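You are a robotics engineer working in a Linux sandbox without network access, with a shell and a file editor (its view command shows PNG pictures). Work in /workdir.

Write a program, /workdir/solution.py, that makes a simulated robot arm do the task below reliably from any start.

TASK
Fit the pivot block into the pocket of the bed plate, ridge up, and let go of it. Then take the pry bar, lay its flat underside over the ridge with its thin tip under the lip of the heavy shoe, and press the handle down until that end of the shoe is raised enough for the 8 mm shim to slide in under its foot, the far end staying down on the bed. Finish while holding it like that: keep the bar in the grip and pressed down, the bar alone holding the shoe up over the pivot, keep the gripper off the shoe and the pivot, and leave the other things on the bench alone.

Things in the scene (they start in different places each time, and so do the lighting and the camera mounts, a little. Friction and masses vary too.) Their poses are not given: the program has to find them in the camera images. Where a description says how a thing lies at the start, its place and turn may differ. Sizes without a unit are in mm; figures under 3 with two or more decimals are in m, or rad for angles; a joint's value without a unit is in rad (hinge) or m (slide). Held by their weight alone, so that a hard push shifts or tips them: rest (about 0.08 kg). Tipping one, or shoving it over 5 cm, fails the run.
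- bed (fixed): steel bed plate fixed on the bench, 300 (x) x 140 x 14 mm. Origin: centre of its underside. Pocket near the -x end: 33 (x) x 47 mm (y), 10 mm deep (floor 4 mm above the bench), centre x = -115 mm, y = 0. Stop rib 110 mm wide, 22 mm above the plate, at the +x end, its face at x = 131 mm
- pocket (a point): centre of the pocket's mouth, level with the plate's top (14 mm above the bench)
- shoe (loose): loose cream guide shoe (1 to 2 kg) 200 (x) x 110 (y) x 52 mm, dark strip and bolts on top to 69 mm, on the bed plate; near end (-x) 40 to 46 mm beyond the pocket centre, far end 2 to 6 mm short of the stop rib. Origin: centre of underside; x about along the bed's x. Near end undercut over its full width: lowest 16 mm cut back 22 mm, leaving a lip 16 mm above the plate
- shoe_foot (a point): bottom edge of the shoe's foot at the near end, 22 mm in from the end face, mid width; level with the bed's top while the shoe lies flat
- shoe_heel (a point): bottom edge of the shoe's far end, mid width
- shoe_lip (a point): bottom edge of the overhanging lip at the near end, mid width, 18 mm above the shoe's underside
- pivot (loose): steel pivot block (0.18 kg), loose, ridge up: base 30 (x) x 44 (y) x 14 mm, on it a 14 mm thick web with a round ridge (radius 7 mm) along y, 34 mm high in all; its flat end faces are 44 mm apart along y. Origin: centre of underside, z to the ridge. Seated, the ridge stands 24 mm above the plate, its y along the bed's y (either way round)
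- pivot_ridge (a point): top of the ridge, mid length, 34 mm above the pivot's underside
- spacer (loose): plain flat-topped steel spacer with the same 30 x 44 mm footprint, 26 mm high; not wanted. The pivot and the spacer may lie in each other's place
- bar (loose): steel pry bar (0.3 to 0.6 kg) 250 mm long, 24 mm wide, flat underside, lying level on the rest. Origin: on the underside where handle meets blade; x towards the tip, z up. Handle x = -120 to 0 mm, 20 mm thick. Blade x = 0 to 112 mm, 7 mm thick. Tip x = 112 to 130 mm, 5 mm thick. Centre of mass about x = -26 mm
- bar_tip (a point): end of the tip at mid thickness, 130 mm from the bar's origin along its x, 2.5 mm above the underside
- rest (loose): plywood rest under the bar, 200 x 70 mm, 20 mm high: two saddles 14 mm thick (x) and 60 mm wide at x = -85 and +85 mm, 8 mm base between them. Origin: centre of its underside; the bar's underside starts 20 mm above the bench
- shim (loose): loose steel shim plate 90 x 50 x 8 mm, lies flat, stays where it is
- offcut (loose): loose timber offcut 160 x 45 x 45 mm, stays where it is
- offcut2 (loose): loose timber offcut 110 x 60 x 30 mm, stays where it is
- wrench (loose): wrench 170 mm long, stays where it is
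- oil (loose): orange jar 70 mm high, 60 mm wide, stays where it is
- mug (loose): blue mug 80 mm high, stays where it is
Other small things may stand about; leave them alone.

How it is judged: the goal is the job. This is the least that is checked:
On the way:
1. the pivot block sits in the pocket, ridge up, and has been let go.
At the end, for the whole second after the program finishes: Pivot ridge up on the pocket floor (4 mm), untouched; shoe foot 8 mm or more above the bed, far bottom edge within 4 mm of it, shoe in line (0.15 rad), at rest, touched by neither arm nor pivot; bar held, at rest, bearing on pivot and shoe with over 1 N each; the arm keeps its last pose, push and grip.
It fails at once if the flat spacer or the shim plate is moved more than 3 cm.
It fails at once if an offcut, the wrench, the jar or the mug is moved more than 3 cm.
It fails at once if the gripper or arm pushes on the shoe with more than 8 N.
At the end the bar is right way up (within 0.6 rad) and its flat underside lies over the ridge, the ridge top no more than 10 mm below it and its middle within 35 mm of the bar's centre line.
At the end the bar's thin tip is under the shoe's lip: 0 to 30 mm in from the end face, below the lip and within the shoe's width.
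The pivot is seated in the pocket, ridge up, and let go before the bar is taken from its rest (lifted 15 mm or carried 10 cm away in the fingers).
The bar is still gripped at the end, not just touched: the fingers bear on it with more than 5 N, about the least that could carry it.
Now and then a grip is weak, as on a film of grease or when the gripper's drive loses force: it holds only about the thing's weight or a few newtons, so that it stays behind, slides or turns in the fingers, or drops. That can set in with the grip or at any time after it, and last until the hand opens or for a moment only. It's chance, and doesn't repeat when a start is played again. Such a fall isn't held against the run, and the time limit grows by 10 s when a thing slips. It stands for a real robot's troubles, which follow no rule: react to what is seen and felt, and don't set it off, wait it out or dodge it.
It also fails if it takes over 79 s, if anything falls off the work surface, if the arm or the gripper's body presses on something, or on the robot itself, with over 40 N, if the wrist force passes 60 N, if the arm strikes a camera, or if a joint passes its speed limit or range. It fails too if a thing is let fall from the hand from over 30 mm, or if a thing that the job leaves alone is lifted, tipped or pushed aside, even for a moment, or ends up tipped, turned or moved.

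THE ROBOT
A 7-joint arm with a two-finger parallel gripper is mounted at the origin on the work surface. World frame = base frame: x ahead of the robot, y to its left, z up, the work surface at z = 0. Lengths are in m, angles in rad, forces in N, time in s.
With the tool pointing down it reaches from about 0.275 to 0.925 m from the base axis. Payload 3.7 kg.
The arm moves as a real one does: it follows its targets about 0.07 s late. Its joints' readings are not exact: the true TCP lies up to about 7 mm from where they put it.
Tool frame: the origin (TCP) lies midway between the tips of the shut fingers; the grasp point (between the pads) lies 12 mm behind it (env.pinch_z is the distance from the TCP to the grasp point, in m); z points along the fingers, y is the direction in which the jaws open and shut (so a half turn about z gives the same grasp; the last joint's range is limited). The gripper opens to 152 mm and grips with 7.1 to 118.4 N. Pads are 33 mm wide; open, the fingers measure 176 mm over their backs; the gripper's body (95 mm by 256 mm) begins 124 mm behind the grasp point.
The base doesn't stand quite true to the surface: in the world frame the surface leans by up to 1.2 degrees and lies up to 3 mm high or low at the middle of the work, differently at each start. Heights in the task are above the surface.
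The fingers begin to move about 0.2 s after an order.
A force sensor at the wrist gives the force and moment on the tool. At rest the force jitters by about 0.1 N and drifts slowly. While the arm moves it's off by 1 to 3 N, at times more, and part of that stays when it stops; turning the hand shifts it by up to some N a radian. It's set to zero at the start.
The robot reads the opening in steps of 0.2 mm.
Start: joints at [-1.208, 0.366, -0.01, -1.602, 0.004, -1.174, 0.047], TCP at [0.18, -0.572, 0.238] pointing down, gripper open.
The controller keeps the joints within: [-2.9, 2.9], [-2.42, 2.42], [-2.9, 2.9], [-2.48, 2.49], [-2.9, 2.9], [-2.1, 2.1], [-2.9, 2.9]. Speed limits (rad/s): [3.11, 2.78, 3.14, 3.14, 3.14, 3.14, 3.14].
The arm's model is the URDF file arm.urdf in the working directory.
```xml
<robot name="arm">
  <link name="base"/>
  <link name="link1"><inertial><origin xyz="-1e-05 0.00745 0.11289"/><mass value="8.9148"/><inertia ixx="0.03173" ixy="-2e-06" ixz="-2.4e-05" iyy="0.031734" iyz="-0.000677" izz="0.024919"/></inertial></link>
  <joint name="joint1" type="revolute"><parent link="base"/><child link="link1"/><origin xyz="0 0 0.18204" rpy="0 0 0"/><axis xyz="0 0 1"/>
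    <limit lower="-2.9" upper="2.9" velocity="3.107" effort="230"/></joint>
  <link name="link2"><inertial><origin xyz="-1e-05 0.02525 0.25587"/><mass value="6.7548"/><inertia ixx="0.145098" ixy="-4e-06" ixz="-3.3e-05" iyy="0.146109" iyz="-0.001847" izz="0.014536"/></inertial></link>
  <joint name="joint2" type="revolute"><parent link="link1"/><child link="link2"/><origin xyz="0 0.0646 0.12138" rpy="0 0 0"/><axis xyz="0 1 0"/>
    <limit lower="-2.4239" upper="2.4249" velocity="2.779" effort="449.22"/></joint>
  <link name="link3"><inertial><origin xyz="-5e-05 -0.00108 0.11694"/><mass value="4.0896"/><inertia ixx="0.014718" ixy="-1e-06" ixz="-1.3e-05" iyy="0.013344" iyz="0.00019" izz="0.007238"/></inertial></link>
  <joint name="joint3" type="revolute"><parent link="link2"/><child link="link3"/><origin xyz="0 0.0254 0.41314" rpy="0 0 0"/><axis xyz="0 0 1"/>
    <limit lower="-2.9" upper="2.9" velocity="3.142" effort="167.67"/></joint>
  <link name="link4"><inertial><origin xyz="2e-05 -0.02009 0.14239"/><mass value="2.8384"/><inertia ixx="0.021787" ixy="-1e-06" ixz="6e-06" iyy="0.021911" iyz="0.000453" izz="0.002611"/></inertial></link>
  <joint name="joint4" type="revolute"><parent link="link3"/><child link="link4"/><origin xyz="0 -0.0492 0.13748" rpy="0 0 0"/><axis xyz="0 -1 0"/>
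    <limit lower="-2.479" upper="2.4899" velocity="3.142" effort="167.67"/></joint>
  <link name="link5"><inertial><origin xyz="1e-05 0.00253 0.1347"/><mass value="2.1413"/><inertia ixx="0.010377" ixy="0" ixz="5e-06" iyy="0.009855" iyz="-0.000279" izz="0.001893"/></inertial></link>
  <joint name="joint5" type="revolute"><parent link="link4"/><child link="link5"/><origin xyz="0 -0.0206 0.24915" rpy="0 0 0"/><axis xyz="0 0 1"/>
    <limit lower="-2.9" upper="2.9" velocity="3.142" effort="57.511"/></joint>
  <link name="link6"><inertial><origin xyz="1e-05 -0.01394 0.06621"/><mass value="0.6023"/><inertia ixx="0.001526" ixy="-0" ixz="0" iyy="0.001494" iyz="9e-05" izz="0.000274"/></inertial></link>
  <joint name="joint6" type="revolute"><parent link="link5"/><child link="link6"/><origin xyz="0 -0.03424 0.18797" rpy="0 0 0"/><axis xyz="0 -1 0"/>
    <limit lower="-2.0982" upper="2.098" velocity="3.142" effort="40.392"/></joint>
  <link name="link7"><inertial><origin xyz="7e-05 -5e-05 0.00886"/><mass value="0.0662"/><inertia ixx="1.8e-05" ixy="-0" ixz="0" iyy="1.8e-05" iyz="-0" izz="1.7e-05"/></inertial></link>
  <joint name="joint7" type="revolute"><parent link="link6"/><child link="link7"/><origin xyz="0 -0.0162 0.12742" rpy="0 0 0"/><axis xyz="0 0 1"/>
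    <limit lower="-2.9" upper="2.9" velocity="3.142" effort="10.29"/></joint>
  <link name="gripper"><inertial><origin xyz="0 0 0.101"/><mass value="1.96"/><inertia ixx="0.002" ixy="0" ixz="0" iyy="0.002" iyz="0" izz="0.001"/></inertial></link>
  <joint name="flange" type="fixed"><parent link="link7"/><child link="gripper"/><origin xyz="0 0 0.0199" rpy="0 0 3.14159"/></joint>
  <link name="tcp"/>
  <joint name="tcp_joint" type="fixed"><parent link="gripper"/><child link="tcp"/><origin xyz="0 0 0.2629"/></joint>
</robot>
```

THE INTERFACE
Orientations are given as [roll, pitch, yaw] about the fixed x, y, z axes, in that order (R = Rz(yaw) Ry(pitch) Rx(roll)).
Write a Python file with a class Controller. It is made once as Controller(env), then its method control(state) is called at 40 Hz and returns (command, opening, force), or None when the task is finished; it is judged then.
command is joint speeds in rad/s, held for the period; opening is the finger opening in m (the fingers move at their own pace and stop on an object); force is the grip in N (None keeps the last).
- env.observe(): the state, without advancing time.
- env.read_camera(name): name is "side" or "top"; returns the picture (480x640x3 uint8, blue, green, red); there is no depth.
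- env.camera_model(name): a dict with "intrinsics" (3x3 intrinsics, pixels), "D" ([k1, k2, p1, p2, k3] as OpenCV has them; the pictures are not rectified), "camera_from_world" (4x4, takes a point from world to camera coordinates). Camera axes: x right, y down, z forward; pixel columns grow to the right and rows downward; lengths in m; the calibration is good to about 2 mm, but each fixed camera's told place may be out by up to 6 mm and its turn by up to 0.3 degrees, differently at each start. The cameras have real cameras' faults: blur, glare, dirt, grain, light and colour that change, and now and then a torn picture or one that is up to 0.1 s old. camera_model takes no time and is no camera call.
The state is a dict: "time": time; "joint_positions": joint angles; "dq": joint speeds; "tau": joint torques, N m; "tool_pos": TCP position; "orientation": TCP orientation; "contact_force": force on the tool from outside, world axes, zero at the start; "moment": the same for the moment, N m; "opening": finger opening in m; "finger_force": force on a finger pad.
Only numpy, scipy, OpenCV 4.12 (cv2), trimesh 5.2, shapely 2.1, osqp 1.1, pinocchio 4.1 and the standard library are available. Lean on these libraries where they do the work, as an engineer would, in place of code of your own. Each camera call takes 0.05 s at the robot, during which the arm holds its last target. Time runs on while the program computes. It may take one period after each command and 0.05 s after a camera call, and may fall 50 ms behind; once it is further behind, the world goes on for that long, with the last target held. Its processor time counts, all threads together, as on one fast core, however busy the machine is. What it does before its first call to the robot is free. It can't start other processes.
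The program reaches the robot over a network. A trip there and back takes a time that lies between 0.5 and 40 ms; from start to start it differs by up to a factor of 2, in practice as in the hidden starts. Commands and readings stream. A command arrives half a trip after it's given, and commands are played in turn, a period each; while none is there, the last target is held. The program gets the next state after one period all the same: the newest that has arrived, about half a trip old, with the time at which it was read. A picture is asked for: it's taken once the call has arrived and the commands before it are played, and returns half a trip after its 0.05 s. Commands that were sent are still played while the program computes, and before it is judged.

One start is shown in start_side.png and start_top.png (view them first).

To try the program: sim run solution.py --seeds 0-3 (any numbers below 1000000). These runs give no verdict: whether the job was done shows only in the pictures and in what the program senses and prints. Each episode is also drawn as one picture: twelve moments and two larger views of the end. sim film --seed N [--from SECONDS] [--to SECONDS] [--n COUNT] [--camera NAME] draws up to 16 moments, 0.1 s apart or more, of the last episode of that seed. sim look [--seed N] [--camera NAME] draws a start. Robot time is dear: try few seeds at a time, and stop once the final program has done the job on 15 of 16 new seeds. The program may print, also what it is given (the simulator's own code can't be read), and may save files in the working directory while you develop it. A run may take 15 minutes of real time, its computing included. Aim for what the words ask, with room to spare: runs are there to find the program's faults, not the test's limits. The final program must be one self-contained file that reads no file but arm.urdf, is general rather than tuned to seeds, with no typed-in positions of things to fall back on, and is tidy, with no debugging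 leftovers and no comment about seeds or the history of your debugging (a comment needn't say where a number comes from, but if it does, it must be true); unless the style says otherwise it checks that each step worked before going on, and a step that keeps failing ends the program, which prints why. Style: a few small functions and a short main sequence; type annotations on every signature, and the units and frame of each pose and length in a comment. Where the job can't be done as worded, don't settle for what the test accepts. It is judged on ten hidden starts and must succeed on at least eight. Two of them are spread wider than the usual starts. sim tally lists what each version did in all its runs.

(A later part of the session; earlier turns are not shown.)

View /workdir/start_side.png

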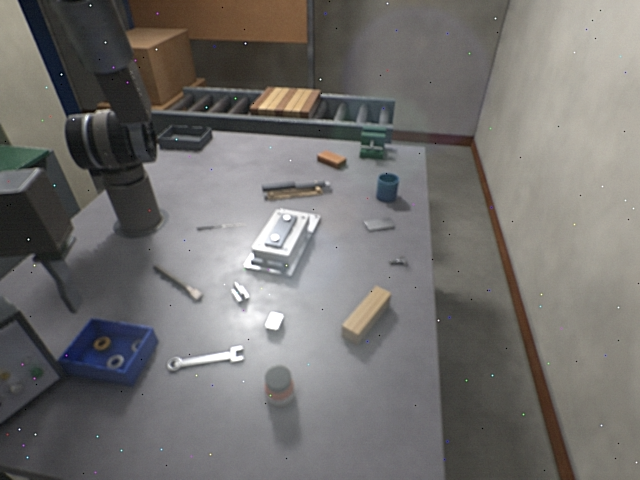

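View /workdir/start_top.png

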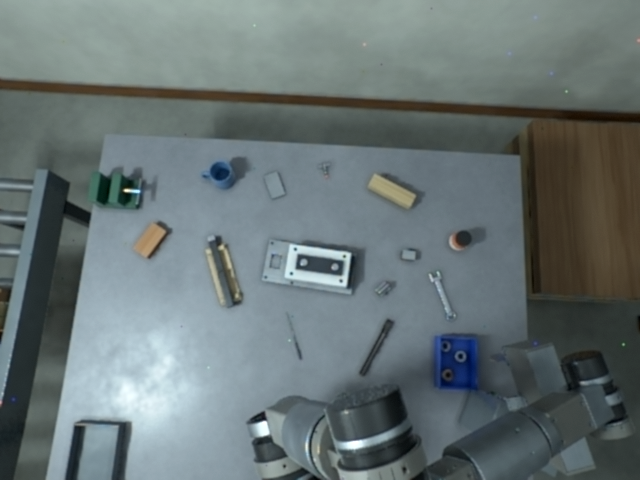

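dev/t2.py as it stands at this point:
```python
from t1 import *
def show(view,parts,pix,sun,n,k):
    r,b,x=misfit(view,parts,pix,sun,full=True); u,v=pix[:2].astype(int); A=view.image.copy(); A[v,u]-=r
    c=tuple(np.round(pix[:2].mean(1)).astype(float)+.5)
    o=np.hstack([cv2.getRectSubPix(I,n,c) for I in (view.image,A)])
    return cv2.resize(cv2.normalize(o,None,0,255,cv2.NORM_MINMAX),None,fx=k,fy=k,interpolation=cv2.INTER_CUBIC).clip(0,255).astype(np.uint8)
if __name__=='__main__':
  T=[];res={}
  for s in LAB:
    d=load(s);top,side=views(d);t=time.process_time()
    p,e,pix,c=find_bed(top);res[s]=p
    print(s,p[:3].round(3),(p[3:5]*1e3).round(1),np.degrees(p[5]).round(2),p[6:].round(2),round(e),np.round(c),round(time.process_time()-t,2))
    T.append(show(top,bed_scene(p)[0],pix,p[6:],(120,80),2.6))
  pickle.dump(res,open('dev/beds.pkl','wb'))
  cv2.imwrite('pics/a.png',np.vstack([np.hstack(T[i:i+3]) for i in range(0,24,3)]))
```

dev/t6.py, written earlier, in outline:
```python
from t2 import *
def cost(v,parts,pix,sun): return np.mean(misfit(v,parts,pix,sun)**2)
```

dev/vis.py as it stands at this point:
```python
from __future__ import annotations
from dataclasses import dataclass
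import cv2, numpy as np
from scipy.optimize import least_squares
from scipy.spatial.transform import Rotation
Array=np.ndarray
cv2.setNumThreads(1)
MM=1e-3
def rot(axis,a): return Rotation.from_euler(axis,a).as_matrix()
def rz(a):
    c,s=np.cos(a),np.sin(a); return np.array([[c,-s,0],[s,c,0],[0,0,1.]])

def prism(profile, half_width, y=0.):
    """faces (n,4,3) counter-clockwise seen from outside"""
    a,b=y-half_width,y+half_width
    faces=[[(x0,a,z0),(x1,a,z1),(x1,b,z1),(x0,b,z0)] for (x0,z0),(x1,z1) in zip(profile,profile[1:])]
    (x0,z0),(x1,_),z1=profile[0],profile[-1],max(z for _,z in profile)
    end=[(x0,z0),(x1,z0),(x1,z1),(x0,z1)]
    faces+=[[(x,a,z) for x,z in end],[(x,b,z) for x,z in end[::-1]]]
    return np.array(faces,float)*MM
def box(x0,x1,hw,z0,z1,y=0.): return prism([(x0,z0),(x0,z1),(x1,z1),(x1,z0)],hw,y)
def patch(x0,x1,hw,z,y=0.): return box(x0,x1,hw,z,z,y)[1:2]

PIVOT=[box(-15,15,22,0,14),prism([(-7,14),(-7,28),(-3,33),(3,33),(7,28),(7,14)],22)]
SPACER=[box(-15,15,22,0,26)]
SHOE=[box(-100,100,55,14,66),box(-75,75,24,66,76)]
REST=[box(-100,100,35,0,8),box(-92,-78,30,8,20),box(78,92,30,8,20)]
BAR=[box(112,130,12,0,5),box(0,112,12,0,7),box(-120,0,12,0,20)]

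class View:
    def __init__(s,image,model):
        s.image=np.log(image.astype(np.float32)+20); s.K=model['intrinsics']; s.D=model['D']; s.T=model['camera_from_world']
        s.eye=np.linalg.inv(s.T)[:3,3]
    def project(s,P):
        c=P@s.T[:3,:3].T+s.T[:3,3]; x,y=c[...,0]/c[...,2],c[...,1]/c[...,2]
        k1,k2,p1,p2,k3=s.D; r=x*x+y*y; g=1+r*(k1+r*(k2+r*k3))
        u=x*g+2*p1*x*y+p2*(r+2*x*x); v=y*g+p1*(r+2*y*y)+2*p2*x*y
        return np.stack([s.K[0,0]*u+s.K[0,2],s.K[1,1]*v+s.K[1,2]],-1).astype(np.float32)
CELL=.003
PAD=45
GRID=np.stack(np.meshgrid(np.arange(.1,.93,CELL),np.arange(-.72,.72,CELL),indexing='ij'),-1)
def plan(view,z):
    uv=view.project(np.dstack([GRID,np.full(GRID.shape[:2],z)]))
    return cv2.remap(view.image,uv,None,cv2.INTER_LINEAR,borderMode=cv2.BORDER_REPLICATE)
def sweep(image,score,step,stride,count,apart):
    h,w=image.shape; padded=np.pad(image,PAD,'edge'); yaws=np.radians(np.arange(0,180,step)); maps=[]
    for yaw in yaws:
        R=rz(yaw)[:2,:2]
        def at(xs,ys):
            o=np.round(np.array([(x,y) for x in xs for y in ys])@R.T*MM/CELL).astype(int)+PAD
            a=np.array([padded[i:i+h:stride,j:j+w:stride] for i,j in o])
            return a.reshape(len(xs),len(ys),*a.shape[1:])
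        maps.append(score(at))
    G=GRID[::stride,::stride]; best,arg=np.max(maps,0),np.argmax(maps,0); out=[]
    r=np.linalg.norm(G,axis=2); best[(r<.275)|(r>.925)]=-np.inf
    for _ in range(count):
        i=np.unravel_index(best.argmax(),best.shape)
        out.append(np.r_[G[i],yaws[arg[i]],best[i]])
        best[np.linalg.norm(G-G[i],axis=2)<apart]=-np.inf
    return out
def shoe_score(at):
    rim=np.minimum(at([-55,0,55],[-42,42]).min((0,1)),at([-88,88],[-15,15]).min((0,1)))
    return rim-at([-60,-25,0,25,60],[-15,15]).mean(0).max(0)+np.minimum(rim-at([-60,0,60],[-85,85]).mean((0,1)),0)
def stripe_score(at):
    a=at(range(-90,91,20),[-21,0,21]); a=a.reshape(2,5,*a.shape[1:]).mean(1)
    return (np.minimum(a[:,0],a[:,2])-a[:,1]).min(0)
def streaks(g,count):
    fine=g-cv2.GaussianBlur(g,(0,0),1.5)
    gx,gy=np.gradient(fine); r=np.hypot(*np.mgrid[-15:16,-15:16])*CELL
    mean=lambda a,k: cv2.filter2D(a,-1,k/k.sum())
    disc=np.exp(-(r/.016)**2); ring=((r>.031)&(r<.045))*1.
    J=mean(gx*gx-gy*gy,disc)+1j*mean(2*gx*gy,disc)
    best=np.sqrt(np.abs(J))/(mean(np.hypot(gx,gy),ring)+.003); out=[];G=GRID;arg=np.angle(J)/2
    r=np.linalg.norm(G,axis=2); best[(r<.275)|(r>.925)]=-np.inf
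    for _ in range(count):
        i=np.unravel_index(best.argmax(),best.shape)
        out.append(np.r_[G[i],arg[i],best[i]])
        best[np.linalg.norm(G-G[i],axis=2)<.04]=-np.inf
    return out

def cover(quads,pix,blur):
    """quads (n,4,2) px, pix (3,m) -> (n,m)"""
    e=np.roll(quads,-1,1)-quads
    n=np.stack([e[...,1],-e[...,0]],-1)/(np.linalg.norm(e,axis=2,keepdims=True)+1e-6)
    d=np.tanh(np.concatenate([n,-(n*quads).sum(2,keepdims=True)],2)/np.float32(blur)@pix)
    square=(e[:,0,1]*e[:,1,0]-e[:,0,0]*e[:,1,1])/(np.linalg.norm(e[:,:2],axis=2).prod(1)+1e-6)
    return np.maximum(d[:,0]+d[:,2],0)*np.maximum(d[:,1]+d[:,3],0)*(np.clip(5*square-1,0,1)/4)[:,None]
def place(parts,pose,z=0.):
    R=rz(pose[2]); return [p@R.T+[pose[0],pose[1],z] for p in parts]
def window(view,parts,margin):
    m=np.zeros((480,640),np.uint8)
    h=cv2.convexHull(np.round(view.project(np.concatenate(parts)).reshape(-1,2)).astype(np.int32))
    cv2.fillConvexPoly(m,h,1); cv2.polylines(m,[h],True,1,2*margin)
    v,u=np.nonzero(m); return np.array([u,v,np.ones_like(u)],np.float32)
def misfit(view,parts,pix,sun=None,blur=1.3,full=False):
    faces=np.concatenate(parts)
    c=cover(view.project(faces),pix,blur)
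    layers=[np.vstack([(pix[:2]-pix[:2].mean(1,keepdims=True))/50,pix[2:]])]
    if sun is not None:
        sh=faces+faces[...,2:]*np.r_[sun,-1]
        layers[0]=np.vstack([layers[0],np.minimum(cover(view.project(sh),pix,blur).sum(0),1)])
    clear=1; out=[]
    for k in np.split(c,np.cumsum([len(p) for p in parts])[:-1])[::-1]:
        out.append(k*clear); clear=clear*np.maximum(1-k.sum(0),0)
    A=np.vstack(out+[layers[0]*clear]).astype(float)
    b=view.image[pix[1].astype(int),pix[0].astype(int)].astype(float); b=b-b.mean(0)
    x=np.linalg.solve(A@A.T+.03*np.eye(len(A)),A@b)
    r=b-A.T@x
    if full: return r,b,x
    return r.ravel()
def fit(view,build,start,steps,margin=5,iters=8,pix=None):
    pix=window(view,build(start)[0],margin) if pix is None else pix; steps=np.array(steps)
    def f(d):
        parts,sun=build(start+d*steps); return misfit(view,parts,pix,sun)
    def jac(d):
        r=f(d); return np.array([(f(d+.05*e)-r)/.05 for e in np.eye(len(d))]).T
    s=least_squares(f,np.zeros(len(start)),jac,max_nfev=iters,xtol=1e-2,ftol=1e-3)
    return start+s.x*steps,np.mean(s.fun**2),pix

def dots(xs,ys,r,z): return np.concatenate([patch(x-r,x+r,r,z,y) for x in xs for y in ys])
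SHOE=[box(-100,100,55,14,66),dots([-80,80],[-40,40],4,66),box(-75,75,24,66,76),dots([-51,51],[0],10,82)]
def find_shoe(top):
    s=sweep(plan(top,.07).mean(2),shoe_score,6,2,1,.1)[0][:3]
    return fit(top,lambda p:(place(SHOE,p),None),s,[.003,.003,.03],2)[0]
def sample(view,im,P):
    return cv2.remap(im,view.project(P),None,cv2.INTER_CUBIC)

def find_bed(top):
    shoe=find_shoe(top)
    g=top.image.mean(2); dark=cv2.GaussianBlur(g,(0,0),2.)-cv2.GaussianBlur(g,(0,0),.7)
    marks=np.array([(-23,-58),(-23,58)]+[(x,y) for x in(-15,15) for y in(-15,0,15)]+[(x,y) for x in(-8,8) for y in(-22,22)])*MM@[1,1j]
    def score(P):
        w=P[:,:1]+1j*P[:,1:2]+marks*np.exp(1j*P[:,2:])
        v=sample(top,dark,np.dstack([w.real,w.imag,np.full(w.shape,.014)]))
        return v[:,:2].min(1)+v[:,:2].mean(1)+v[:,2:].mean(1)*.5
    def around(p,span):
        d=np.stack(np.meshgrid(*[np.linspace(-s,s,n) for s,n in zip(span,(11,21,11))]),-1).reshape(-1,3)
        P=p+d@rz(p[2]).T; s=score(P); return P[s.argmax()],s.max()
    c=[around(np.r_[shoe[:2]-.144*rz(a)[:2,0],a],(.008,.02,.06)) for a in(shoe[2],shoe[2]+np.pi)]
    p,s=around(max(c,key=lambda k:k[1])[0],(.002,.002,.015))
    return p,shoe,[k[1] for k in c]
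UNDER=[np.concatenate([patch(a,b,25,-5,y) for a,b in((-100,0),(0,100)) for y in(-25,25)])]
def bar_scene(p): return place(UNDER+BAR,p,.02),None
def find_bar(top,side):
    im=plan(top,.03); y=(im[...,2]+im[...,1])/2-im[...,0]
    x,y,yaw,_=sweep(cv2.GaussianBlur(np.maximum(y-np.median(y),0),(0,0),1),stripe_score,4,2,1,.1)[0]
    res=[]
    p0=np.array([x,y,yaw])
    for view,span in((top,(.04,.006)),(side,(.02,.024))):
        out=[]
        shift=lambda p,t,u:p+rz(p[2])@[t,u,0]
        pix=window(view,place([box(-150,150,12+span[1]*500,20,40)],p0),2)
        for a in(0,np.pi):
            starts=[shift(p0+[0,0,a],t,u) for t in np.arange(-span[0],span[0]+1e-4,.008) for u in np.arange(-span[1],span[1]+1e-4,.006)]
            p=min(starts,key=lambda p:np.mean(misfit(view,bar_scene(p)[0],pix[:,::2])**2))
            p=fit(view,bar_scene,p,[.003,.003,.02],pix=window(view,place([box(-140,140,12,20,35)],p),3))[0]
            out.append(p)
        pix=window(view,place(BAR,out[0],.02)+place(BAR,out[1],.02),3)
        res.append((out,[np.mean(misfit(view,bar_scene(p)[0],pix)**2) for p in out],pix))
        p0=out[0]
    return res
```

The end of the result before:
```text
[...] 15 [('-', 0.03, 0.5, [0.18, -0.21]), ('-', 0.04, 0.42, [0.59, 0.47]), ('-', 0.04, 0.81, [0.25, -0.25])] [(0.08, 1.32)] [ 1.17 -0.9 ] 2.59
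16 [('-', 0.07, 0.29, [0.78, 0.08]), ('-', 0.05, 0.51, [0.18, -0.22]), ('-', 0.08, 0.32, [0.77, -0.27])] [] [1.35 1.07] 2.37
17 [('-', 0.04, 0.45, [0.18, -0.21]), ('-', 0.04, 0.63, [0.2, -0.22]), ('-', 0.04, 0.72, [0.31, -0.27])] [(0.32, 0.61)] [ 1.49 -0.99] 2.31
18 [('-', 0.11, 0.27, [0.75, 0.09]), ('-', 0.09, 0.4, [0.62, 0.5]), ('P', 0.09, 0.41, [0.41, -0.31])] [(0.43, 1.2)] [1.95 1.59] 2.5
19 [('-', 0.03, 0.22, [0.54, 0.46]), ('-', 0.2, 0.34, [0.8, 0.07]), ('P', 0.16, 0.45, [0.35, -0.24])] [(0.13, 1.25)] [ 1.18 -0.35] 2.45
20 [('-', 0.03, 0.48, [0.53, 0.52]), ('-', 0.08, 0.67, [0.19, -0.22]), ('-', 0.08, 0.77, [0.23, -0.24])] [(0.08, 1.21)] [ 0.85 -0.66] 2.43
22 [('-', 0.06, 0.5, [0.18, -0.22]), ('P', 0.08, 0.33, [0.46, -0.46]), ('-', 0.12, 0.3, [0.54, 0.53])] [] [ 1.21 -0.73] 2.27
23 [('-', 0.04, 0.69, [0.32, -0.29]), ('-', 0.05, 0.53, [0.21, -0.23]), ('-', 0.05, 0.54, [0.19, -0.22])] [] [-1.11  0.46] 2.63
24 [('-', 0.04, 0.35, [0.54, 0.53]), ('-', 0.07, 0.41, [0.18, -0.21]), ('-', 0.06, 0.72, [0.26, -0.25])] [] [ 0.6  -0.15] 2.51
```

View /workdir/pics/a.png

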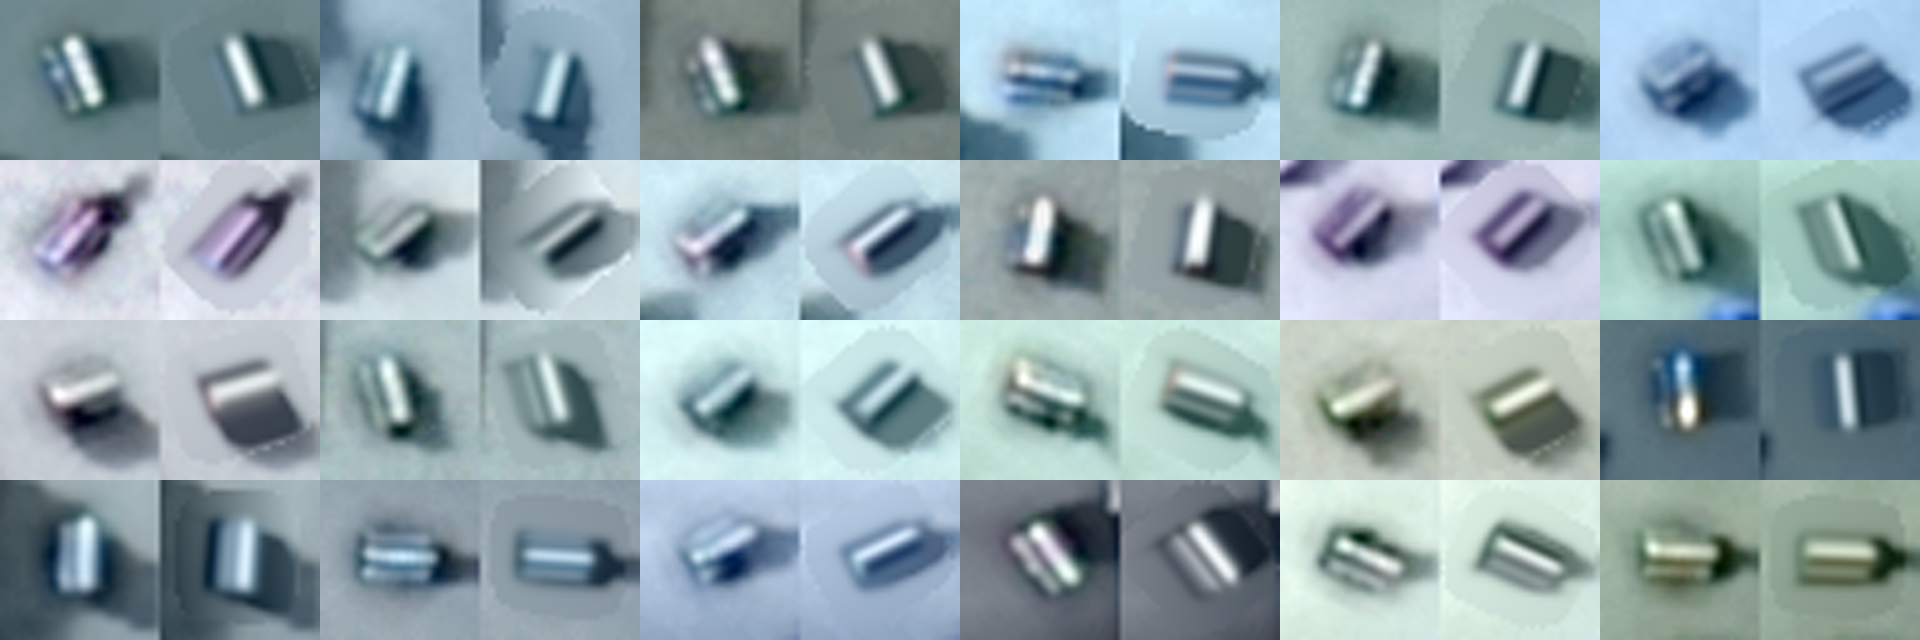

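```bash
cd /workdir; cat > dev/t6.py <<'E'
from t2 import *
np.set_printoptions(suppress=True,linewidth=200)
def cost(v,parts,pix,sun): return np.mean(misfit(v,parts,pix,sun)**2)
def find_sun(top,bed,shoe):
    parts=place([box(-35,265,70,0,14),box(246,258,55,14,36)],bed)+place(SHOE,shoe)
    pix=window(top,parts,25)[:,::5]
    u=min([(r*np.cos(a),r*np.sin(a)) for r in(.6,1.1) for a in np.radians(np.arange(0,360,20))],key=lambda u:cost(top,parts,pix,u))
    return fit(top,lambda u:(parts,u),np.array(u),[.1,.1],pix=pix)[0]
LONG=[p*[1,4,1] for p in PIVOT]
def best(v,M,c,pix,sun,xs,ys,As=[0]):
    S=[c[:3]+rz(c[2])@[dx,dy,a] for dx in xs for dy in ys for a in As]
    p=min(S,key=lambda p:cost(v,place(M,p),pix,sun))
    return fit(v,lambda p:(place(M,p),sun),p,[.003,.003,.15],pix=pix)[:2]
def judge(top,side,c,sun,bg):
    pix=window(top,place([box(-20,20,24,0,34)],c),5)
    g=(-.006,0,.006)
    p,e=best(top,PIVOT,c,pix,sun,g,g)
    es=best(top,SPACER,c,pix,sun,g,g,[0,np.pi/2])[1]
    el=best(top,LONG,p,pix,sun,g,[0])[1]
    e0=cost(top,place([patch(0,.1,.1,0)],c),pix,None)
    a=np.linspace(0,2*np.pi,36,endpoint=False)
    P=np.stack([p[0]+.042*np.cos(a),p[1]+.042*np.sin(a),0*a+.01],-1)[None]
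    ring=np.mean(np.abs(sample(top,top.image-bg,P)[0]).max(1)<.08)
    pix2=window(side,place([box(-24,24,30,0,36)],p),5);g=(-.012,-.006,0,.006,.012)
    q,f=best(side,PIVOT,p,pix2,sun,g,g)
    fs=best(side,SPACER,q,pix2,sun,g[1:4],g[1:4],[0,np.pi/2])[1]
    f0=cost(side,place([patch(0,.1,.1,0)],c),pix2,None)
    return p,np.array([np.log(e/e0),np.log(e/es),np.log(e/el),ring,np.log(f/f0),np.log(f/fs),np.linalg.norm(q[:2]-p[:2])*100,abs(q[2]-p[2]),np.log(e)])
out=[]
for s in LAB:
    d=load(s);top,side=views(d);t=time.process_time();pv,sp=lab(s,d)
    bed,shoe,_=find_bed(top);sun=find_sun(top,bed,shoe)
    bg=np.log(cv2.medianBlur((np.exp(top.image)-20).clip(0,255).astype(np.uint8),61).astype(np.float32)+20)
    C=streaks(plan(top,.026).mean(2),22)
    for i,c in enumerate(C):
        tag='P' if np.linalg.norm(c[:2]-pv[:2])<.02 else 'S' if np.linalg.norm(c[:2]-sp[:2])<.025 else '-'
        p,f=judge(top,side,c,sun,bg);out.append((s,tag,p,f,c[3]))
        if tag=='P':print(s,sun.round(2),p.round(3),f.round(2),round(c[3],1))
pickle.dump(out,open('dev/f.pkl','wb'))
E
export OPENBLAS_NUM_THREADS=1;python3 dev/t6.py; cat > dev/t7.py <<'E'
import pickle,numpy as np
np.set_printoptions(suppress=True,linewidth=200)
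o=pickle.load(open('dev/f.pkl','rb'))
print('others')
r=[x for x in o if x[1]!='P' and x[3][3]>.4]
print(len(r))
for x in sorted(r,key=lambda x:x[3][[0,1,2,4,5]].sum())[:30]:print(x[0],x[1],x[2].round(2),x[3].round(2),x[3][[0,1,2,4,5]].sum().round(2))
print(sorted([round(float(x[3][[0,1,2,4,5]].sum()),1) for x in o if x[1]=='P']))
E
python3 dev/t7.py
```

```text
0 [ 0.21 -1.22] [ 0.55  -0.397 -1.27 ] [-2.3  -1.44 -1.79  0.81 -2.43 -0.99  0.38  0.02 -5.43] 8.3
1 [-1.34 -0.4 ] [ 0.393 -0.315  1.224] [-1.73 -0.81 -1.41  0.75 -0.84 -0.24  1.18  0.04 -5.7 ] 4.7
2 [-0.09 -1.26] [ 0.579 -0.299 -1.314] [-2.62 -1.68 -2.2   0.81 -1.61 -0.27  0.09  0.04 -5.62] 6.4
3 [-0.11 -1.31] [ 0.572 -0.265 -0.076] [-1.58 -0.42 -1.27  0.75 -0.9  -0.33  0.72  0.02 -5.8 ] 4.0
4 [-0.12 -1.37] [ 0.495 -0.285  1.313] [-2.15 -0.88 -1.95  0.78 -2.31 -0.74  0.38  0.07 -5.93] 6.0
5 [-0.84 -0.86] [ 0.542 -0.28   0.32 ] [-2.02 -0.27 -1.16  0.83 -2.05 -0.71  0.75  0.14 -5.73] 2.6
6 [ 0.8  -0.96] [ 0.512 -0.246  0.887] [-1.92 -0.74 -1.4   0.86 -1.93 -1.18  1.12  0.05 -5.91] 3.3
7 [ 0.11 -1.2 ] [ 0.452 -0.278  0.732] [-1.64 -0.49 -0.89  0.56 -1.21 -0.4   0.64  0.03 -5.04] 4.3
8 [ 0.21 -1.3 ] [ 0.618 -0.253  0.661] [-1.81 -0.76 -1.23  0.83 -1.19 -0.7   0.13  0.   -5.52] 3.7
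9 [-0.6  -1.13] [ 0.596 -0.307  1.3  ] [-2.12 -0.9  -1.85  0.75 -2.58 -0.93  1.62  0.05 -5.66] 3.9
10 [ 0.02 -1.19] [ 0.498 -0.371  0.771] [-2.34 -0.83 -1.59  0.72 -2.12 -1.44  0.98  0.02 -5.85] 3.6
11 [-0.39 -1.26] [ 0.341 -0.418 -1.189] [-1.55 -0.65 -1.17  0.78 -2.4  -0.61  0.74  0.03 -5.87] 4.7
12 [-1.07 -0.75] [ 0.475 -0.312  0.293] [-1.94 -0.39 -1.25  0.75 -1.26 -0.51  1.54  0.03 -5.68] 3.2
13 [-0.54 -0.96] [ 0.502 -0.338 -1.321] [-1.8  -0.64 -1.4   0.83 -1.63 -0.37  1.22  0.05 -5.56] 4.1
14 [-0.55 -0.91] [ 0.492 -0.42   0.718] [-2.11 -0.62 -1.36  0.81 -1.94 -1.02  0.72  0.02 -5.69] 3.4
15 [-0.75 -0.61] [ 0.432 -0.345 -0.312] [-2.   -0.66 -1.34  0.89 -2.23 -1.47  1.22  0.   -6.22] 4.1
16 [-0.77 -0.81] [ 0.454 -0.371  0.488] [-1.56 -0.06 -0.98  0.78 -1.57 -0.34  0.63  0.07 -5.12] 3.2
17 [ 0.34 -1.09] [ 0.362 -0.354 -1.49 ] [-1.64 -1.2  -1.1   0.89 -1.13 -0.08  1.65  0.07 -5.58] 9.0
18 [-0.79 -1.16] [ 0.417 -0.307  1.464] [-2.1  -0.69 -1.19  0.28 -1.45 -0.28  0.52  0.05 -5.48] 3.6
19 [-0.06 -1.01] [ 0.344 -0.245 -0.037] [-1.61 -0.63 -1.47  0.86 -2.39 -1.55  1.66  0.01 -6.28] 4.0
20 [-0.12 -1.19] [ 0.499 -0.302  0.434] [-1.43 -0.38 -0.96  0.89 -1.92 -1.17  0.61  0.02 -5.15] 4.5
22 [ 0.78 -0.88] [ 0.455 -0.46  -0.888] [-2.04 -0.78 -1.48  0.78 -1.72 -1.03  0.08  0.04 -5.34] 7.0
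23 [ 0.26 -1.04] [ 0.489 -0.446 -0.416] [-2.04 -0.94 -1.32  0.89 -2.3  -1.16  0.47  0.03 -6.19] 6.0
24 [ 0.02 -0.97] [ 0.51  -0.286 -0.018] [-1.95 -1.08 -1.5   0.92 -2.44 -1.58  2.75  0.04 -6.42] 3.9
others
329
18 S [ 0.61 -0.31 -0.6 ] [-2.66 -0.22 -1.84  0.83 -2.48  0.23  0.35  0.03 -6.65] -6.97
11 - [0.52 0.47 0.8 ] [-2.65 -0.52 -2.01  0.5  -1.4  -0.34  2.93  0.2  -6.12] -6.91
5 - [0.73 0.07 0.71] [-1.81 -1.08 -1.33  0.83 -1.92 -0.75  1.59  0.04 -6.61] -6.89
17 S [ 0.66 -0.43 -0.66] [-1.92 -1.27 -1.55  0.81 -2.07 -0.01  0.87  0.08 -6.4 ] -6.82
18 - [ 0.84 -0.05 -1.62] [-1.34 -0.53 -1.04  0.97 -2.2  -1.02  0.75  0.15 -5.73] -6.13
6 - [0.59 0.48 1.36] [-2.06 -0.79 -1.61  0.5  -1.32 -0.16  2.72  0.32 -4.77] -5.95
14 - [0.42 0.08 0.22] [-1.66 -1.06 -0.88  0.72 -1.46 -0.87  4.57  0.08 -5.47] -5.92
22 - [0.54 0.54 1.11] [-1.84 -1.14 -0.91  0.47 -1.63 -0.39  2.99  0.11 -5.03] -5.91
8 - [ 0.19 -0.21  1.1 ] [-1.62 -0.38 -0.54  0.72 -2.05 -1.18  3.48  0.01 -4.27] -5.78
16 - [ 0.78 -0.27 -0.57] [-2.42 -1.5  -1.11  0.42 -0.7  -0.    2.12  0.06 -5.69] -5.73
9 - [ 0.86 -0.05 -1.3 ] [-1.09 -0.68 -0.78  0.97 -2.25 -0.93  2.16  0.2  -5.37] -5.73
22 - [ 0.19 -0.21  1.09] [-2.37 -0.63 -0.76  0.81 -1.2  -0.69  2.24  0.04 -5.23] -5.65
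18 - [0.62 0.49 1.43] [-2.19 -0.42 -1.81  0.5  -0.9  -0.13  1.89  0.23 -4.61] -5.45
11 - [0.54 0.16 1.34] [-2.21 -1.22 -1.74  0.44 -0.34  0.06  1.62  0.07 -7.13] -5.45
10 - [ 0.33  0.03 -1.2 ] [-1.96 -1.22 -1.39  0.97 -0.8  -0.05  2.33  0.04 -7.8 ] -5.42
24 - [0.54 0.53 1.12] [-2.07 -0.6  -1.39  0.44 -1.08 -0.21  2.98  0.11 -4.19] -5.35
7 - [ 0.84 -0.06 -1.46] [-1.52 -0.79 -1.12  1.   -1.42 -0.44  1.21  0.04 -5.95] -5.28
20 - [ 0.19 -0.23  1.1 ] [-1.19 -0.21 -0.26  0.5  -2.33 -1.28  3.05  0.02 -4.11] -5.26
15 - [ 0.19 -0.21  1.12] [-1.49 -0.19 -0.6   0.58 -2.24 -0.72  3.41  0.02 -4.08] -5.23
2 - [ 0.19 -0.22  1.12] [-1.31 -0.2  -0.41  0.5  -2.36 -0.93  2.94  0.01 -4.19] -5.22
4 S [ 0.61 -0.34 -0.12] [-2.25  0.25 -1.51  0.86 -2.34  0.64  0.78  0.02 -6.5 ] -5.21
12 - [ 0.38  0.05 -0.23] [-2.01 -1.24 -1.3   0.64 -0.51 -0.1   2.09  0.28 -5.49] -5.16
14 - [ 0.84 -0.05 -1.48] [-0.84 -0.47 -0.76  0.89 -1.8  -1.07  0.38  0.01 -5.08] -4.93
19 S [ 0.54 -0.37 -0.06] [-1.86  0.39 -1.6   0.89 -2.59  0.91  0.6   0.1  -6.04] -4.75
16 - [ 0.18 -0.22  1.13] [-1.41 -0.25 -0.39  0.5  -1.78 -0.88  2.7   0.02 -3.8 ] -4.71
6 - [ 0.19 -0.22  1.09] [-2.21 -0.48 -0.77  0.44 -1.19 -0.04  1.56  0.06 -4.85] -4.68
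12 S [ 0.6  -0.35 -0.  ] [-2.35 -0.15 -1.5   0.75 -1.44  0.81  0.68  0.04 -5.96] -4.63
17 - [ 0.84 -0.05 -1.58] [-1.5  -0.48 -1.05  1.   -1.21 -0.34  0.71  0.07 -6.2 ] -4.58
11 - [0.73 0.04 0.79] [-1.68 -1.08 -1.12  0.92 -0.43 -0.24  2.71  0.02 -6.8 ] -4.55
11 S [ 0.59 -0.38  0.12] [-2.    0.3  -1.46  0.83 -1.77  0.44  1.06  0.11 -6.8 ] -4.49
[-9.0, -8.6, -8.4, -8.4, -8.3, -8.0, -7.8, -7.7, -7.6, -7.2, -7.1, -7.0, -6.4, -6.2, -5.9, -5.8, -5.7, -5.7, -5.3, -5.2, -5.0, -4.6, -4.5, -4.5]
```

```bash
cd /workdir; python3 - <<'E'
s=open('dev/vis.py').read()
a=s.index('def misfit');b=s.index('def fit')
s=s[:a]+'''def misfit(view,parts,pix,sun=None,full=False):
    faces=np.concatenate(parts);blur=view.blur
    c=cover(view.project(faces),pix,blur)
    b=view.image[pix[1].astype(int),pix[0].astype(int)].astype(float); b=b-b.mean(0)
    clear=1; out=[]
    for k in np.split(c,np.cumsum([len(p) for p in parts])[:-1])[::-1]:
        out.append(k*clear); clear=clear*np.maximum(1-k.sum(0),0)
    out.append(np.vstack([(pix[:2]-pix[:2].mean(1,keepdims=True))/view.slope,pix[2:]]))
    if sun is not None:
        sh=np.minimum(cover(view.project(faces+faces[...,2:]*np.r_[sun[:2],-1]),pix,blur).sum(0),1)*clear
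        if len(sun)>2: b=b+sun[2]*sh[:,None]
        else: out.append(sh[None])
    A=np.vstack(out).astype(float)
    x=np.linalg.solve(A@A.T+view.reg*np.eye(len(A)),A@b)
    r=b-A.T@x
    if full: return r,b,x
    return np.vstack([r,x*view.reg**.5]).ravel()
'''+s[b:]
s=s.replace("class View:\n","class View:\n    blur=1.3;reg=.03;slope=50\n")
open('dev/vis.py','w').write(s)
s=open('dev/t6.py').read()
s=s[:s.index('out=[]')]
open('dev/t6.py','w').write(s)
E
cat > dev/t8.py <<'E'
from t6 import *
o=[x for x in pickle.load(open('dev/f.pkl','rb')) if x[1]=='P']
for s,_,p,_,_ in o:
    d=load(s);top,side=views(d)
    bed,shoe,_=find_bed(top);sun=find_sun(top,bed,shoe)
    parts=place([box(-35,265,70,0,14),box(246,258,55,14,36)],bed)+place(SHOE,shoe)
    k=misfit(top,parts,window(top,parts,25)[:,::5],sun,True)[2][-1].mean()
    sh2=best(side,SHOE,shoe,window(side,place(SHOE,shoe),3)[:,::2],None,[-.01,0,.01],[-.01,0,.01])[0]
    r=[]
    for v in(top,side):
        g=(-.012,-.006,0,.006,.012);pix=window(v,place([box(-22,22,26,0,34)],p),5)
        q=best(v,PIVOT,p,pix,sun,g,g)[0];e=[]
        for b in(.8,1.,1.3,1.6):
            v.blur=b;e.append(cost(v,place(PIVOT,q),pix,sun))
        v.blur=1.3
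        r+=[np.log(e/np.min(e)).round(2),misfit(v,place(PIVOT,q),pix,sun,True)[2][-1].mean().round(2)]
    print(s,k.round(2),*r,((q-p)[:2]*1e3).round(),((sh2-shoe)[:2]*1e3).round())
E
export OPENBLAS_NUM_THREADS=1;python3 dev/t8.py
```

```text
0 -0.41 [0.13 0.03 0.   0.06] -0.28 [0.62 0.44 0.19 0.  ] -0.41 [-4. -1.] [-10.  -6.]
1 -0.34 [0.22 0.12 0.03 0.  ] -0.33 [0.01 0.   0.   0.01] -0.28 [  6. -10.] [  7. -21.]
2 -0.46 [0.3  0.12 0.   0.  ] -0.39 [0.17 0.12 0.05 0.  ] -0.53 [ 0. -1.] [ -5. -10.]
3 -0.38 [0.11 0.05 0.01 0.  ] -0.37 [0.08 0.05 0.01 0.  ] -0.59 [ 6. -4.] [  6. -13.]
4 -0.5 [0.45 0.27 0.09 0.  ] -0.37 [0.15 0.08 0.02 0.  ] -0.49 [3. 3.] [ -3. -13.]
5 -0.53 [0.33 0.19 0.06 0.  ] -0.4 [0.47 0.33 0.14 0.  ] -0.45 [ 2. -7.] [ -2. -17.]
6 -0.45 [0.43 0.29 0.12 0.  ] -0.45 [0.14 0.05 0.   0.05] -0.47 [ 5. 10.] [ 4. -1.]
7 -0.49 [0.34 0.25 0.12 0.  ] -0.34 [0.18 0.12 0.04 0.  ] -0.5 [-0.  7.] [ -7. -10.]
8 -0.4 [0.45 0.32 0.14 0.  ] -0.37 [0.07 0.03 0.   0.01] -0.39 [1. 1.] [ 9. -9.]
9 -0.47 [0.14 0.06 0.   0.02] -0.45 [0.17 0.1  0.02 0.  ] -0.44 [-15.  -7.] [-10. -12.]
10 -0.44 [0.51 0.37 0.17 0.  ] -0.31 [0.18 0.07 0.   0.02] -0.16 [ 1. 10.] [-5.  8.]
11 -0.38 [0.35 0.24 0.1  0.  ] -0.29 [0.27 0.19 0.08 0.  ] -0.32 [ 6. -4.] [  5. -12.]
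12 -0.46 [0.13 0.05 0.   0.01] -0.48 [0.31 0.21 0.08 0.  ] -0.39 [-14.  -5.] [ -8. -10.]
13 -0.34 [0.19 0.11 0.04 0.  ] -0.44 [0.14 0.09 0.03 0.  ] -0.59 [-11.  -4.] [-11. -10.]
14 -0.45 [0.54 0.39 0.19 0.  ] -0.36 [0.31 0.21 0.08 0.  ] -0.41 [ 1. -7.] [  3. -23.]
15 -0.48 [0.24 0.11 0.   0.01] -0.37 [0.09 0.02 0.   0.06] -0.42 [  2. -12.] [  2. -16.]
16 -0.45 [0.05 0.01 0.   0.02] -0.52 [0.3  0.22 0.1  0.  ] -0.27 [-5. -3.] [  1. -10.]
17 -0.4 [0.06 0.02 0.   0.02] -0.17 [0.09 0.06 0.03 0.  ] -0.72 [ 10. -14.] [  6. -15.]
18 -0.42 [0.11 0.04 0.   0.01] -0.37 [0.14 0.08 0.02 0.  ] -0.36 [-1. -5.] [ -4. -11.]
19 -0.5 [0.14 0.06 0.   0.  ] -0.35 [0.09 0.02 0.   0.07] -0.48 [  5. -16.] [ -4. -15.]
20 -0.55 [0.4  0.29 0.14 0.  ] -0.36 [0.15 0.09 0.02 0.  ] -0.46 [4. 4.] [  5. -15.]
22 -0.46 [0.04 0.01 0.   0.03] -0.3 [0.37 0.26 0.11 0.  ] -0.31 [ 1. -0.] [ 1. -8.]
23 -0.45 [0.28 0.17 0.03 0.  ] -0.34 [0.23 0.14 0.05 0.  ] -0.45 [-4.  2.] [-8. -1.]
24 -0.62 [0.31 0.2  0.07 0.  ] -0.43 [0.2  0.07 0.   0.08] 0.2 [ 11. -25.] [  5. -24.]
```

```bash
cd /workdir; cat > dev/t9.py <<'E'
from t6 import *
import sys
View.blur=1.5;View.reg=float(sys.argv[1]);View.slope=300
def judge(top,side,c,sun,bg):
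    pix=window(top,place([box(-20,20,24,0,34)],c),6)
    g=(-.006,0,.006)
    p,e=best(top,PIVOT,c,pix,sun,g,g)
    pix=window(top,place([box(-20,20,24,0,34)],p),5);e=cost(top,place(PIVOT,p),pix,sun)
    ps,es=best(top,SPACER,p,pix,sun,g,g,np.radians([0,30,60,90,120,150]))
    el=best(top,LONG,p,pix,sun,g,[0])[1]
    e0=cost(top,place([patch(0,.1,.1,0)],c),pix,None)
    a=np.linspace(0,2*np.pi,36,endpoint=False)
    P=np.stack([p[0]+.042*np.cos(a),p[1]+.042*np.sin(a),0*a+.01],-1)[None]
    ring=np.mean(np.abs(sample(top,top.image-bg,P)[0]).max(1)<.08)
    pix2=window(side,place([box(-22,22,28,0,36)],p),4);g=(-.012,-.006,0,.006,.012)
    q,f=best(side,PIVOT,p,pix2,sun,g,g)
    fs=best(side,SPACER,np.r_[q[:2],ps[2]],pix2,sun,g,g)[1]
    f0=cost(side,place([patch(0,.1,.1,0)],c),pix2,None)
    return p,np.array([np.log(e/e0),np.log(e/es),np.log(e/el),ring,np.log(f/f0),np.log(f/fs),np.linalg.norm(q[:2]-p[:2])*100,abs(q[2]-p[2]),np.log(e)])
out=[]
for s in LAB:
    d=load(s);top,side=views(d);t=time.process_time();pv,sp=lab(s,d)
    bed,shoe,_=find_bed(top);sun=np.r_[find_sun(top,bed,shoe),.38]
    bg=np.log(cv2.medianBlur((np.exp(top.image)-20).clip(0,255).astype(np.uint8),61).astype(np.float32)+20)
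    C=streaks(plan(top,.026).mean(2),25)
    for i,c in enumerate(C):
        l=(c[:2]-bed[:2])@rz(bed[2])[:2,:2]
        if -.04<l[0]<.27 and abs(l[1])<.075: continue
        tag='P' if np.linalg.norm(c[:2]-pv[:2])<.02 else 'S' if np.linalg.norm(c[:2]-sp[:2])<.025 else '-'
        p,f=judge(top,side,c,sun,bg);out.append((s,tag,p,f,c[3]))
pickle.dump(out,open(f'dev/f{sys.argv[1]}.pkl','wb'))
E
cat > dev/t7.py <<'E'
import pickle,numpy as np,sys
np.set_printoptions(suppress=True,linewidth=200)
for k in sys.argv[1:]:
  o=pickle.load(open(f'dev/f{k}.pkl','rb'));print(k)
  P=np.array([x[3] for x in o if x[1]=='P']);print(len(P));print(np.percentile(P,[0,10,50,90,100],axis=0).round(2))
  S=np.array([x[3] for x in o if x[1]=='S']);print(np.percentile(S,[0,50,100],axis=0).round(2))
  sc=lambda f:f[0]+f[1]+f[2]+f[4]+f[5]+3*max(.7-f[3],0)+max(f[6]-1.5,0)+4*f[7]
  m=[]
  for s in sorted({x[0] for x in o}):
    p=min([x for x in o if x[0]==s and x[1]=='P'],key=lambda x:sc(x[3]));q=min([x for x in o if x[0]==s and x[1]!='P'],key=lambda x:sc(x[3]))
    m.append((sc(q[3])-sc(p[3]),s,p,q))
  for d,s,p,q in sorted(m,key=lambda k:k[0])[:6]:print(s,round(d,2),p[3].round(2),q[1],q[2].round(2),q[3].round(2))
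E
export OPENBLAS_NUM_THREADS=1;for k in .03 .15 .5; do python3 dev/t9.py $k & done; wait; python3 dev/t7.py .03 .15 .5
```

```text
.03
24
[[-2.51 -1.66 -2.17  0.28 -2.74 -1.83  0.11  0.   -6.34]
 [-2.26 -1.15 -1.79  0.71 -2.31 -1.46  0.16  0.01 -6.23]
 [-1.85 -0.74 -1.31  0.81 -1.81 -0.84  0.75  0.03 -5.63]
 [-1.53 -0.32 -0.92  0.89 -1.21 -0.27  1.56  0.04 -5.08]
 [-1.14 -0.03 -0.63  0.89 -0.92 -0.1   2.76  0.06 -4.92]]
[[-2.43 -0.35 -1.89  0.5  -2.54 -0.01  0.1   0.   -6.47]
 [-1.87  0.13 -1.37  0.81 -1.87  0.51  0.72  0.04 -5.9 ]
 [-1.32  0.65 -0.72  0.86 -0.8   1.19  1.67  0.19 -4.79]]
18 -2.32 [-1.74 -0.44 -1.33  0.28 -1.55 -0.4   0.56  0.04 -5.13] S [ 0.61 -0.31 -0.61] [-2.43 -0.35 -1.39  0.83 -2.54  0.31  0.36  0.01 -6.47]
17 -2.2 [-1.14 -0.79 -0.69  0.83 -1.2  -0.1   2.18  0.04 -5.07] S [ 0.66 -0.43 -0.66] [-1.93  0.2  -1.54  0.81 -2.3  -0.01  0.71  0.07 -6.01]
7 0.13 [-1.55 -0.31 -0.63  0.58 -1.24 -0.51  0.72  0.   -4.92] S [ 0.57 -0.38 -0.06] [-1.6   0.65 -0.99  0.86 -2.26  0.16  0.35  0.07 -5.91]
1 0.75 [-1.85 -0.86 -1.41  0.75 -0.92 -0.2   1.2   0.03 -5.65] S [ 0.58 -0.34 -0.08] [-2.26  0.13 -1.79  0.75 -0.8   0.2   1.67  0.   -5.88]
12 1.15 [-1.69 -0.27 -0.91  0.78 -1.91 -1.01  0.75  0.06 -5.41] S [ 0.6  -0.35 -0.02] [-2.13 -0.08 -1.63  0.75 -1.45  0.8   0.74  0.02 -5.88]
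3 1.71 [-1.52 -0.38 -0.96  0.75 -1.03 -0.51  0.76  0.03 -5.69] S [ 0.44 -0.34  0.57] [-1.63  0.48 -1.2   0.81 -1.8   0.86  0.52  0.19 -5.72]
.15
24
[[-2.28 -1.4  -1.99  0.28 -2.7  -1.68  0.08  0.   -6.2 ]
 [-2.17 -0.95 -1.63  0.71 -2.29 -1.39  0.18  0.01 -6.07]
 [-1.76 -0.62 -1.19  0.81 -1.78 -0.77  0.72  0.03 -5.45]
 [-1.35 -0.27 -0.75  0.89 -1.1  -0.24  1.57  0.05 -4.91]
 [-1.05 -0.1  -0.51  0.89 -0.9  -0.09  2.78  0.06 -4.63]]
[[-2.32 -0.27 -1.77  0.53 -2.48  0.07  0.1   0.   -6.34]
 [-1.8   0.23 -1.39  0.81 -1.83  0.54  0.73  0.03 -5.74]
 [-1.12  0.63 -0.46  0.86 -0.75  1.14  1.55  0.2  -4.67]]
18 -4.1 [-1.32 -0.28 -0.51  0.28 -1.22 -0.24  0.58  0.03 -4.64] S [ 0.61 -0.31 -0.6 ] [-2.32 -0.27 -1.56  0.83 -2.48  0.32  0.35  0.   -6.34]
17 -2.07 [-1.05 -0.69 -0.71  0.89 -1.12 -0.09  2.04  0.04 -4.95] S [ 0.66 -0.43 -0.66] [-1.89  0.22 -1.51  0.81 -2.24  0.07  0.71  0.08 -5.95]
7 -0.62 [-1.25 -0.2  -0.6   0.53 -1.09 -0.52  0.52  0.03 -4.63] S [ 0.57 -0.38 -0.09] [-1.56  0.63 -1.    0.83 -2.16  0.23  0.39  0.05 -5.83]
3 0.99 [-1.4  -0.26 -0.88  0.78 -0.9  -0.45  0.72  0.06 -5.5 ] S [ 0.44 -0.34  0.58] [-1.66  0.51 -1.37  0.81 -1.81  0.87  0.51  0.2  -5.63]
1 0.99 [-1.65 -0.65 -1.29  0.75 -0.96 -0.21  1.16  0.02 -5.42] S [ 0.58 -0.34 -0.1 ] [-2.05  0.28 -1.49  0.75 -0.75  0.19  1.55  0.03 -5.58]
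12 1.36 [-1.76 -0.29 -0.82  0.78 -1.87 -0.94  0.74  0.05 -5.35] S [ 0.6  -0.35 -0.04] [-2.04  0.06 -1.44  0.75 -1.47  0.77  0.75  0.   -5.65]
.5
24
[[-2.03 -1.   -1.7   0.25 -2.56 -1.45  0.08  0.   -6.16]
 [-1.9  -0.69 -1.5   0.7  -2.23 -1.22  0.16  0.01 -5.91]
 [-1.68 -0.49 -1.1   0.81 -1.72 -0.68  0.71  0.03 -5.27]
 [-1.14 -0.18 -0.73  0.89 -0.9  -0.2   1.55  0.08 -4.69]
 [-0.85  0.08 -0.14  0.92 -0.74 -0.08  2.76  0.11 -4.21]]
[[-2.12 -0.11 -1.75  0.5  -2.35  0.15  0.08  0.   -6.11]
 [-1.7   0.29 -1.18  0.81 -1.78  0.61  0.73  0.07 -5.56]
 [-0.99  0.68 -0.15  0.86 -0.72  1.06  1.37  0.2  -4.48]]
18 -5.07 [-0.98 -0.15 -0.34  0.25 -0.88 -0.14  0.29  0.1  -4.21] S [ 0.61 -0.31 -0.57] [-2.12 -0.11 -1.75  0.83 -2.35  0.38  0.35  0.04 -6.11]
17 -1.82 [-1.05 -0.62 -0.73  0.81 -0.95 -0.08  2.25  0.01 -4.91] S [ 0.66 -0.43 -0.67] [-1.77  0.28 -1.42  0.81 -2.08  0.18  0.71  0.09 -5.8 ]
7 -1.59 [-0.85  0.08 -0.14  0.53 -0.83 -0.38  0.09  0.08 -4.24] S [ 0.57 -0.38 -0.06] [-1.4   0.68 -0.86  0.83 -1.97  0.35  0.38  0.08 -5.61]
3 0.45 [-1.35 -0.23 -0.88  0.78 -0.74 -0.3   0.66  0.11 -5.4 ] S [ 0.44 -0.34  0.6 ] [-1.68  0.54 -1.39  0.81 -1.8   0.89  0.49  0.2  -5.52]
12 1.6 [-1.76 -0.24 -0.78  0.78 -1.75 -0.78  0.77  0.06 -5.23] S [ 0.6  -0.35 -0.05] [-1.87  0.19 -1.14  0.75 -1.47  0.73  0.78  0.02 -5.32]
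1 1.96 [-1.5  -0.42 -1.17  0.75 -1.02 -0.19  1.15  0.01 -5.18] S [ 0.58 -0.34 -0.14] [-1.8   0.3  -0.52  0.72 -0.72  0.18  1.37  0.07 -5.25]
/workdir/dev/vis.py:99: RuntimeWarning: Mean of empty slice.
  b=view.image[pix[1].astype(int),pix[0].astype(int)].astype(float); b=b-b.mean(0)
numpy/_core/_methods.py:136: RuntimeWarning: invalid value encountered in divide
  ret = um.true_divide(
/workdir/dev/vis.py:103: RuntimeWarning: Mean of empty slice.
  out.append(np.vstack([(pix[:2]-pix[:2].mean(1,keepdims=True))/view.slope,pix[2:]]))
/workdir/dev/vis.py:99: RuntimeWarning: Mean of empty slice.
  b=view.image[pix[1].astype(int),pix[0].astype(int)].astype(float); b=b-b.mean(0)
numpy/_core/_methods.py:136: RuntimeWarning: invalid value encountered in divide
  ret = um.true_divide(
/workdir/dev/vis.py:103: RuntimeWarning: Mean of empty slice.
  out.append(np.vstack([(pix[:2]-pix[:2].mean(1,keepdims=True))/view.slope,pix[2:]]))
/workdir/dev/t9.py:19: RuntimeWarning: invalid value encountered in scalar divide
  return p,np.array([np.log(e/e0),np.log(e/es),np.log(e/el),ring,np.log(f/f0),np.log(f/fs),np.linalg.norm(q[:2]-p[:2])*100,abs(q[2]-p[2]),np.log(e)])
/workdir/dev/t9.py:19: RuntimeWarning: invalid value encountered in scalar divide
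  return p,np.array([np.log(e/e0),np.log(e/es),np.log(e/el),ring,np.log(f/f0),np.log(f/fs),np.linalg.norm(q[:2]-p[:2])*100,abs(q[2]-p[2]),np.log(e)])
/workdir/dev/vis.py:99: RuntimeWarning: Mean of empty slice.
  b=view.image[pix[1].astype(int),pix[0].astype(int)].astype(float); b=b-b.mean(0)
numpy/_core/_methods.py:136: RuntimeWarning: invalid value encountered in divide
  ret = um.true_divide(
/workdir/dev/vis.py:103: RuntimeWarning: Mean of empty slice.
  out.append(np.vstack([(pix[:2]-pix[:2].mean(1,keepdims=True))/view.slope,pix[2:]]))
/workdir/dev/t9.py:19: RuntimeWarning: invalid value encountered in scalar divide
  return p,np.array([np.log(e/e0),np.log(e/es),np.log(e/el),ring,np.log(f/f0),np.log(f/fs),np.linalg.norm(q[:2]-p[:2])*100,abs(q[2]-p[2]),np.log(e)])
```

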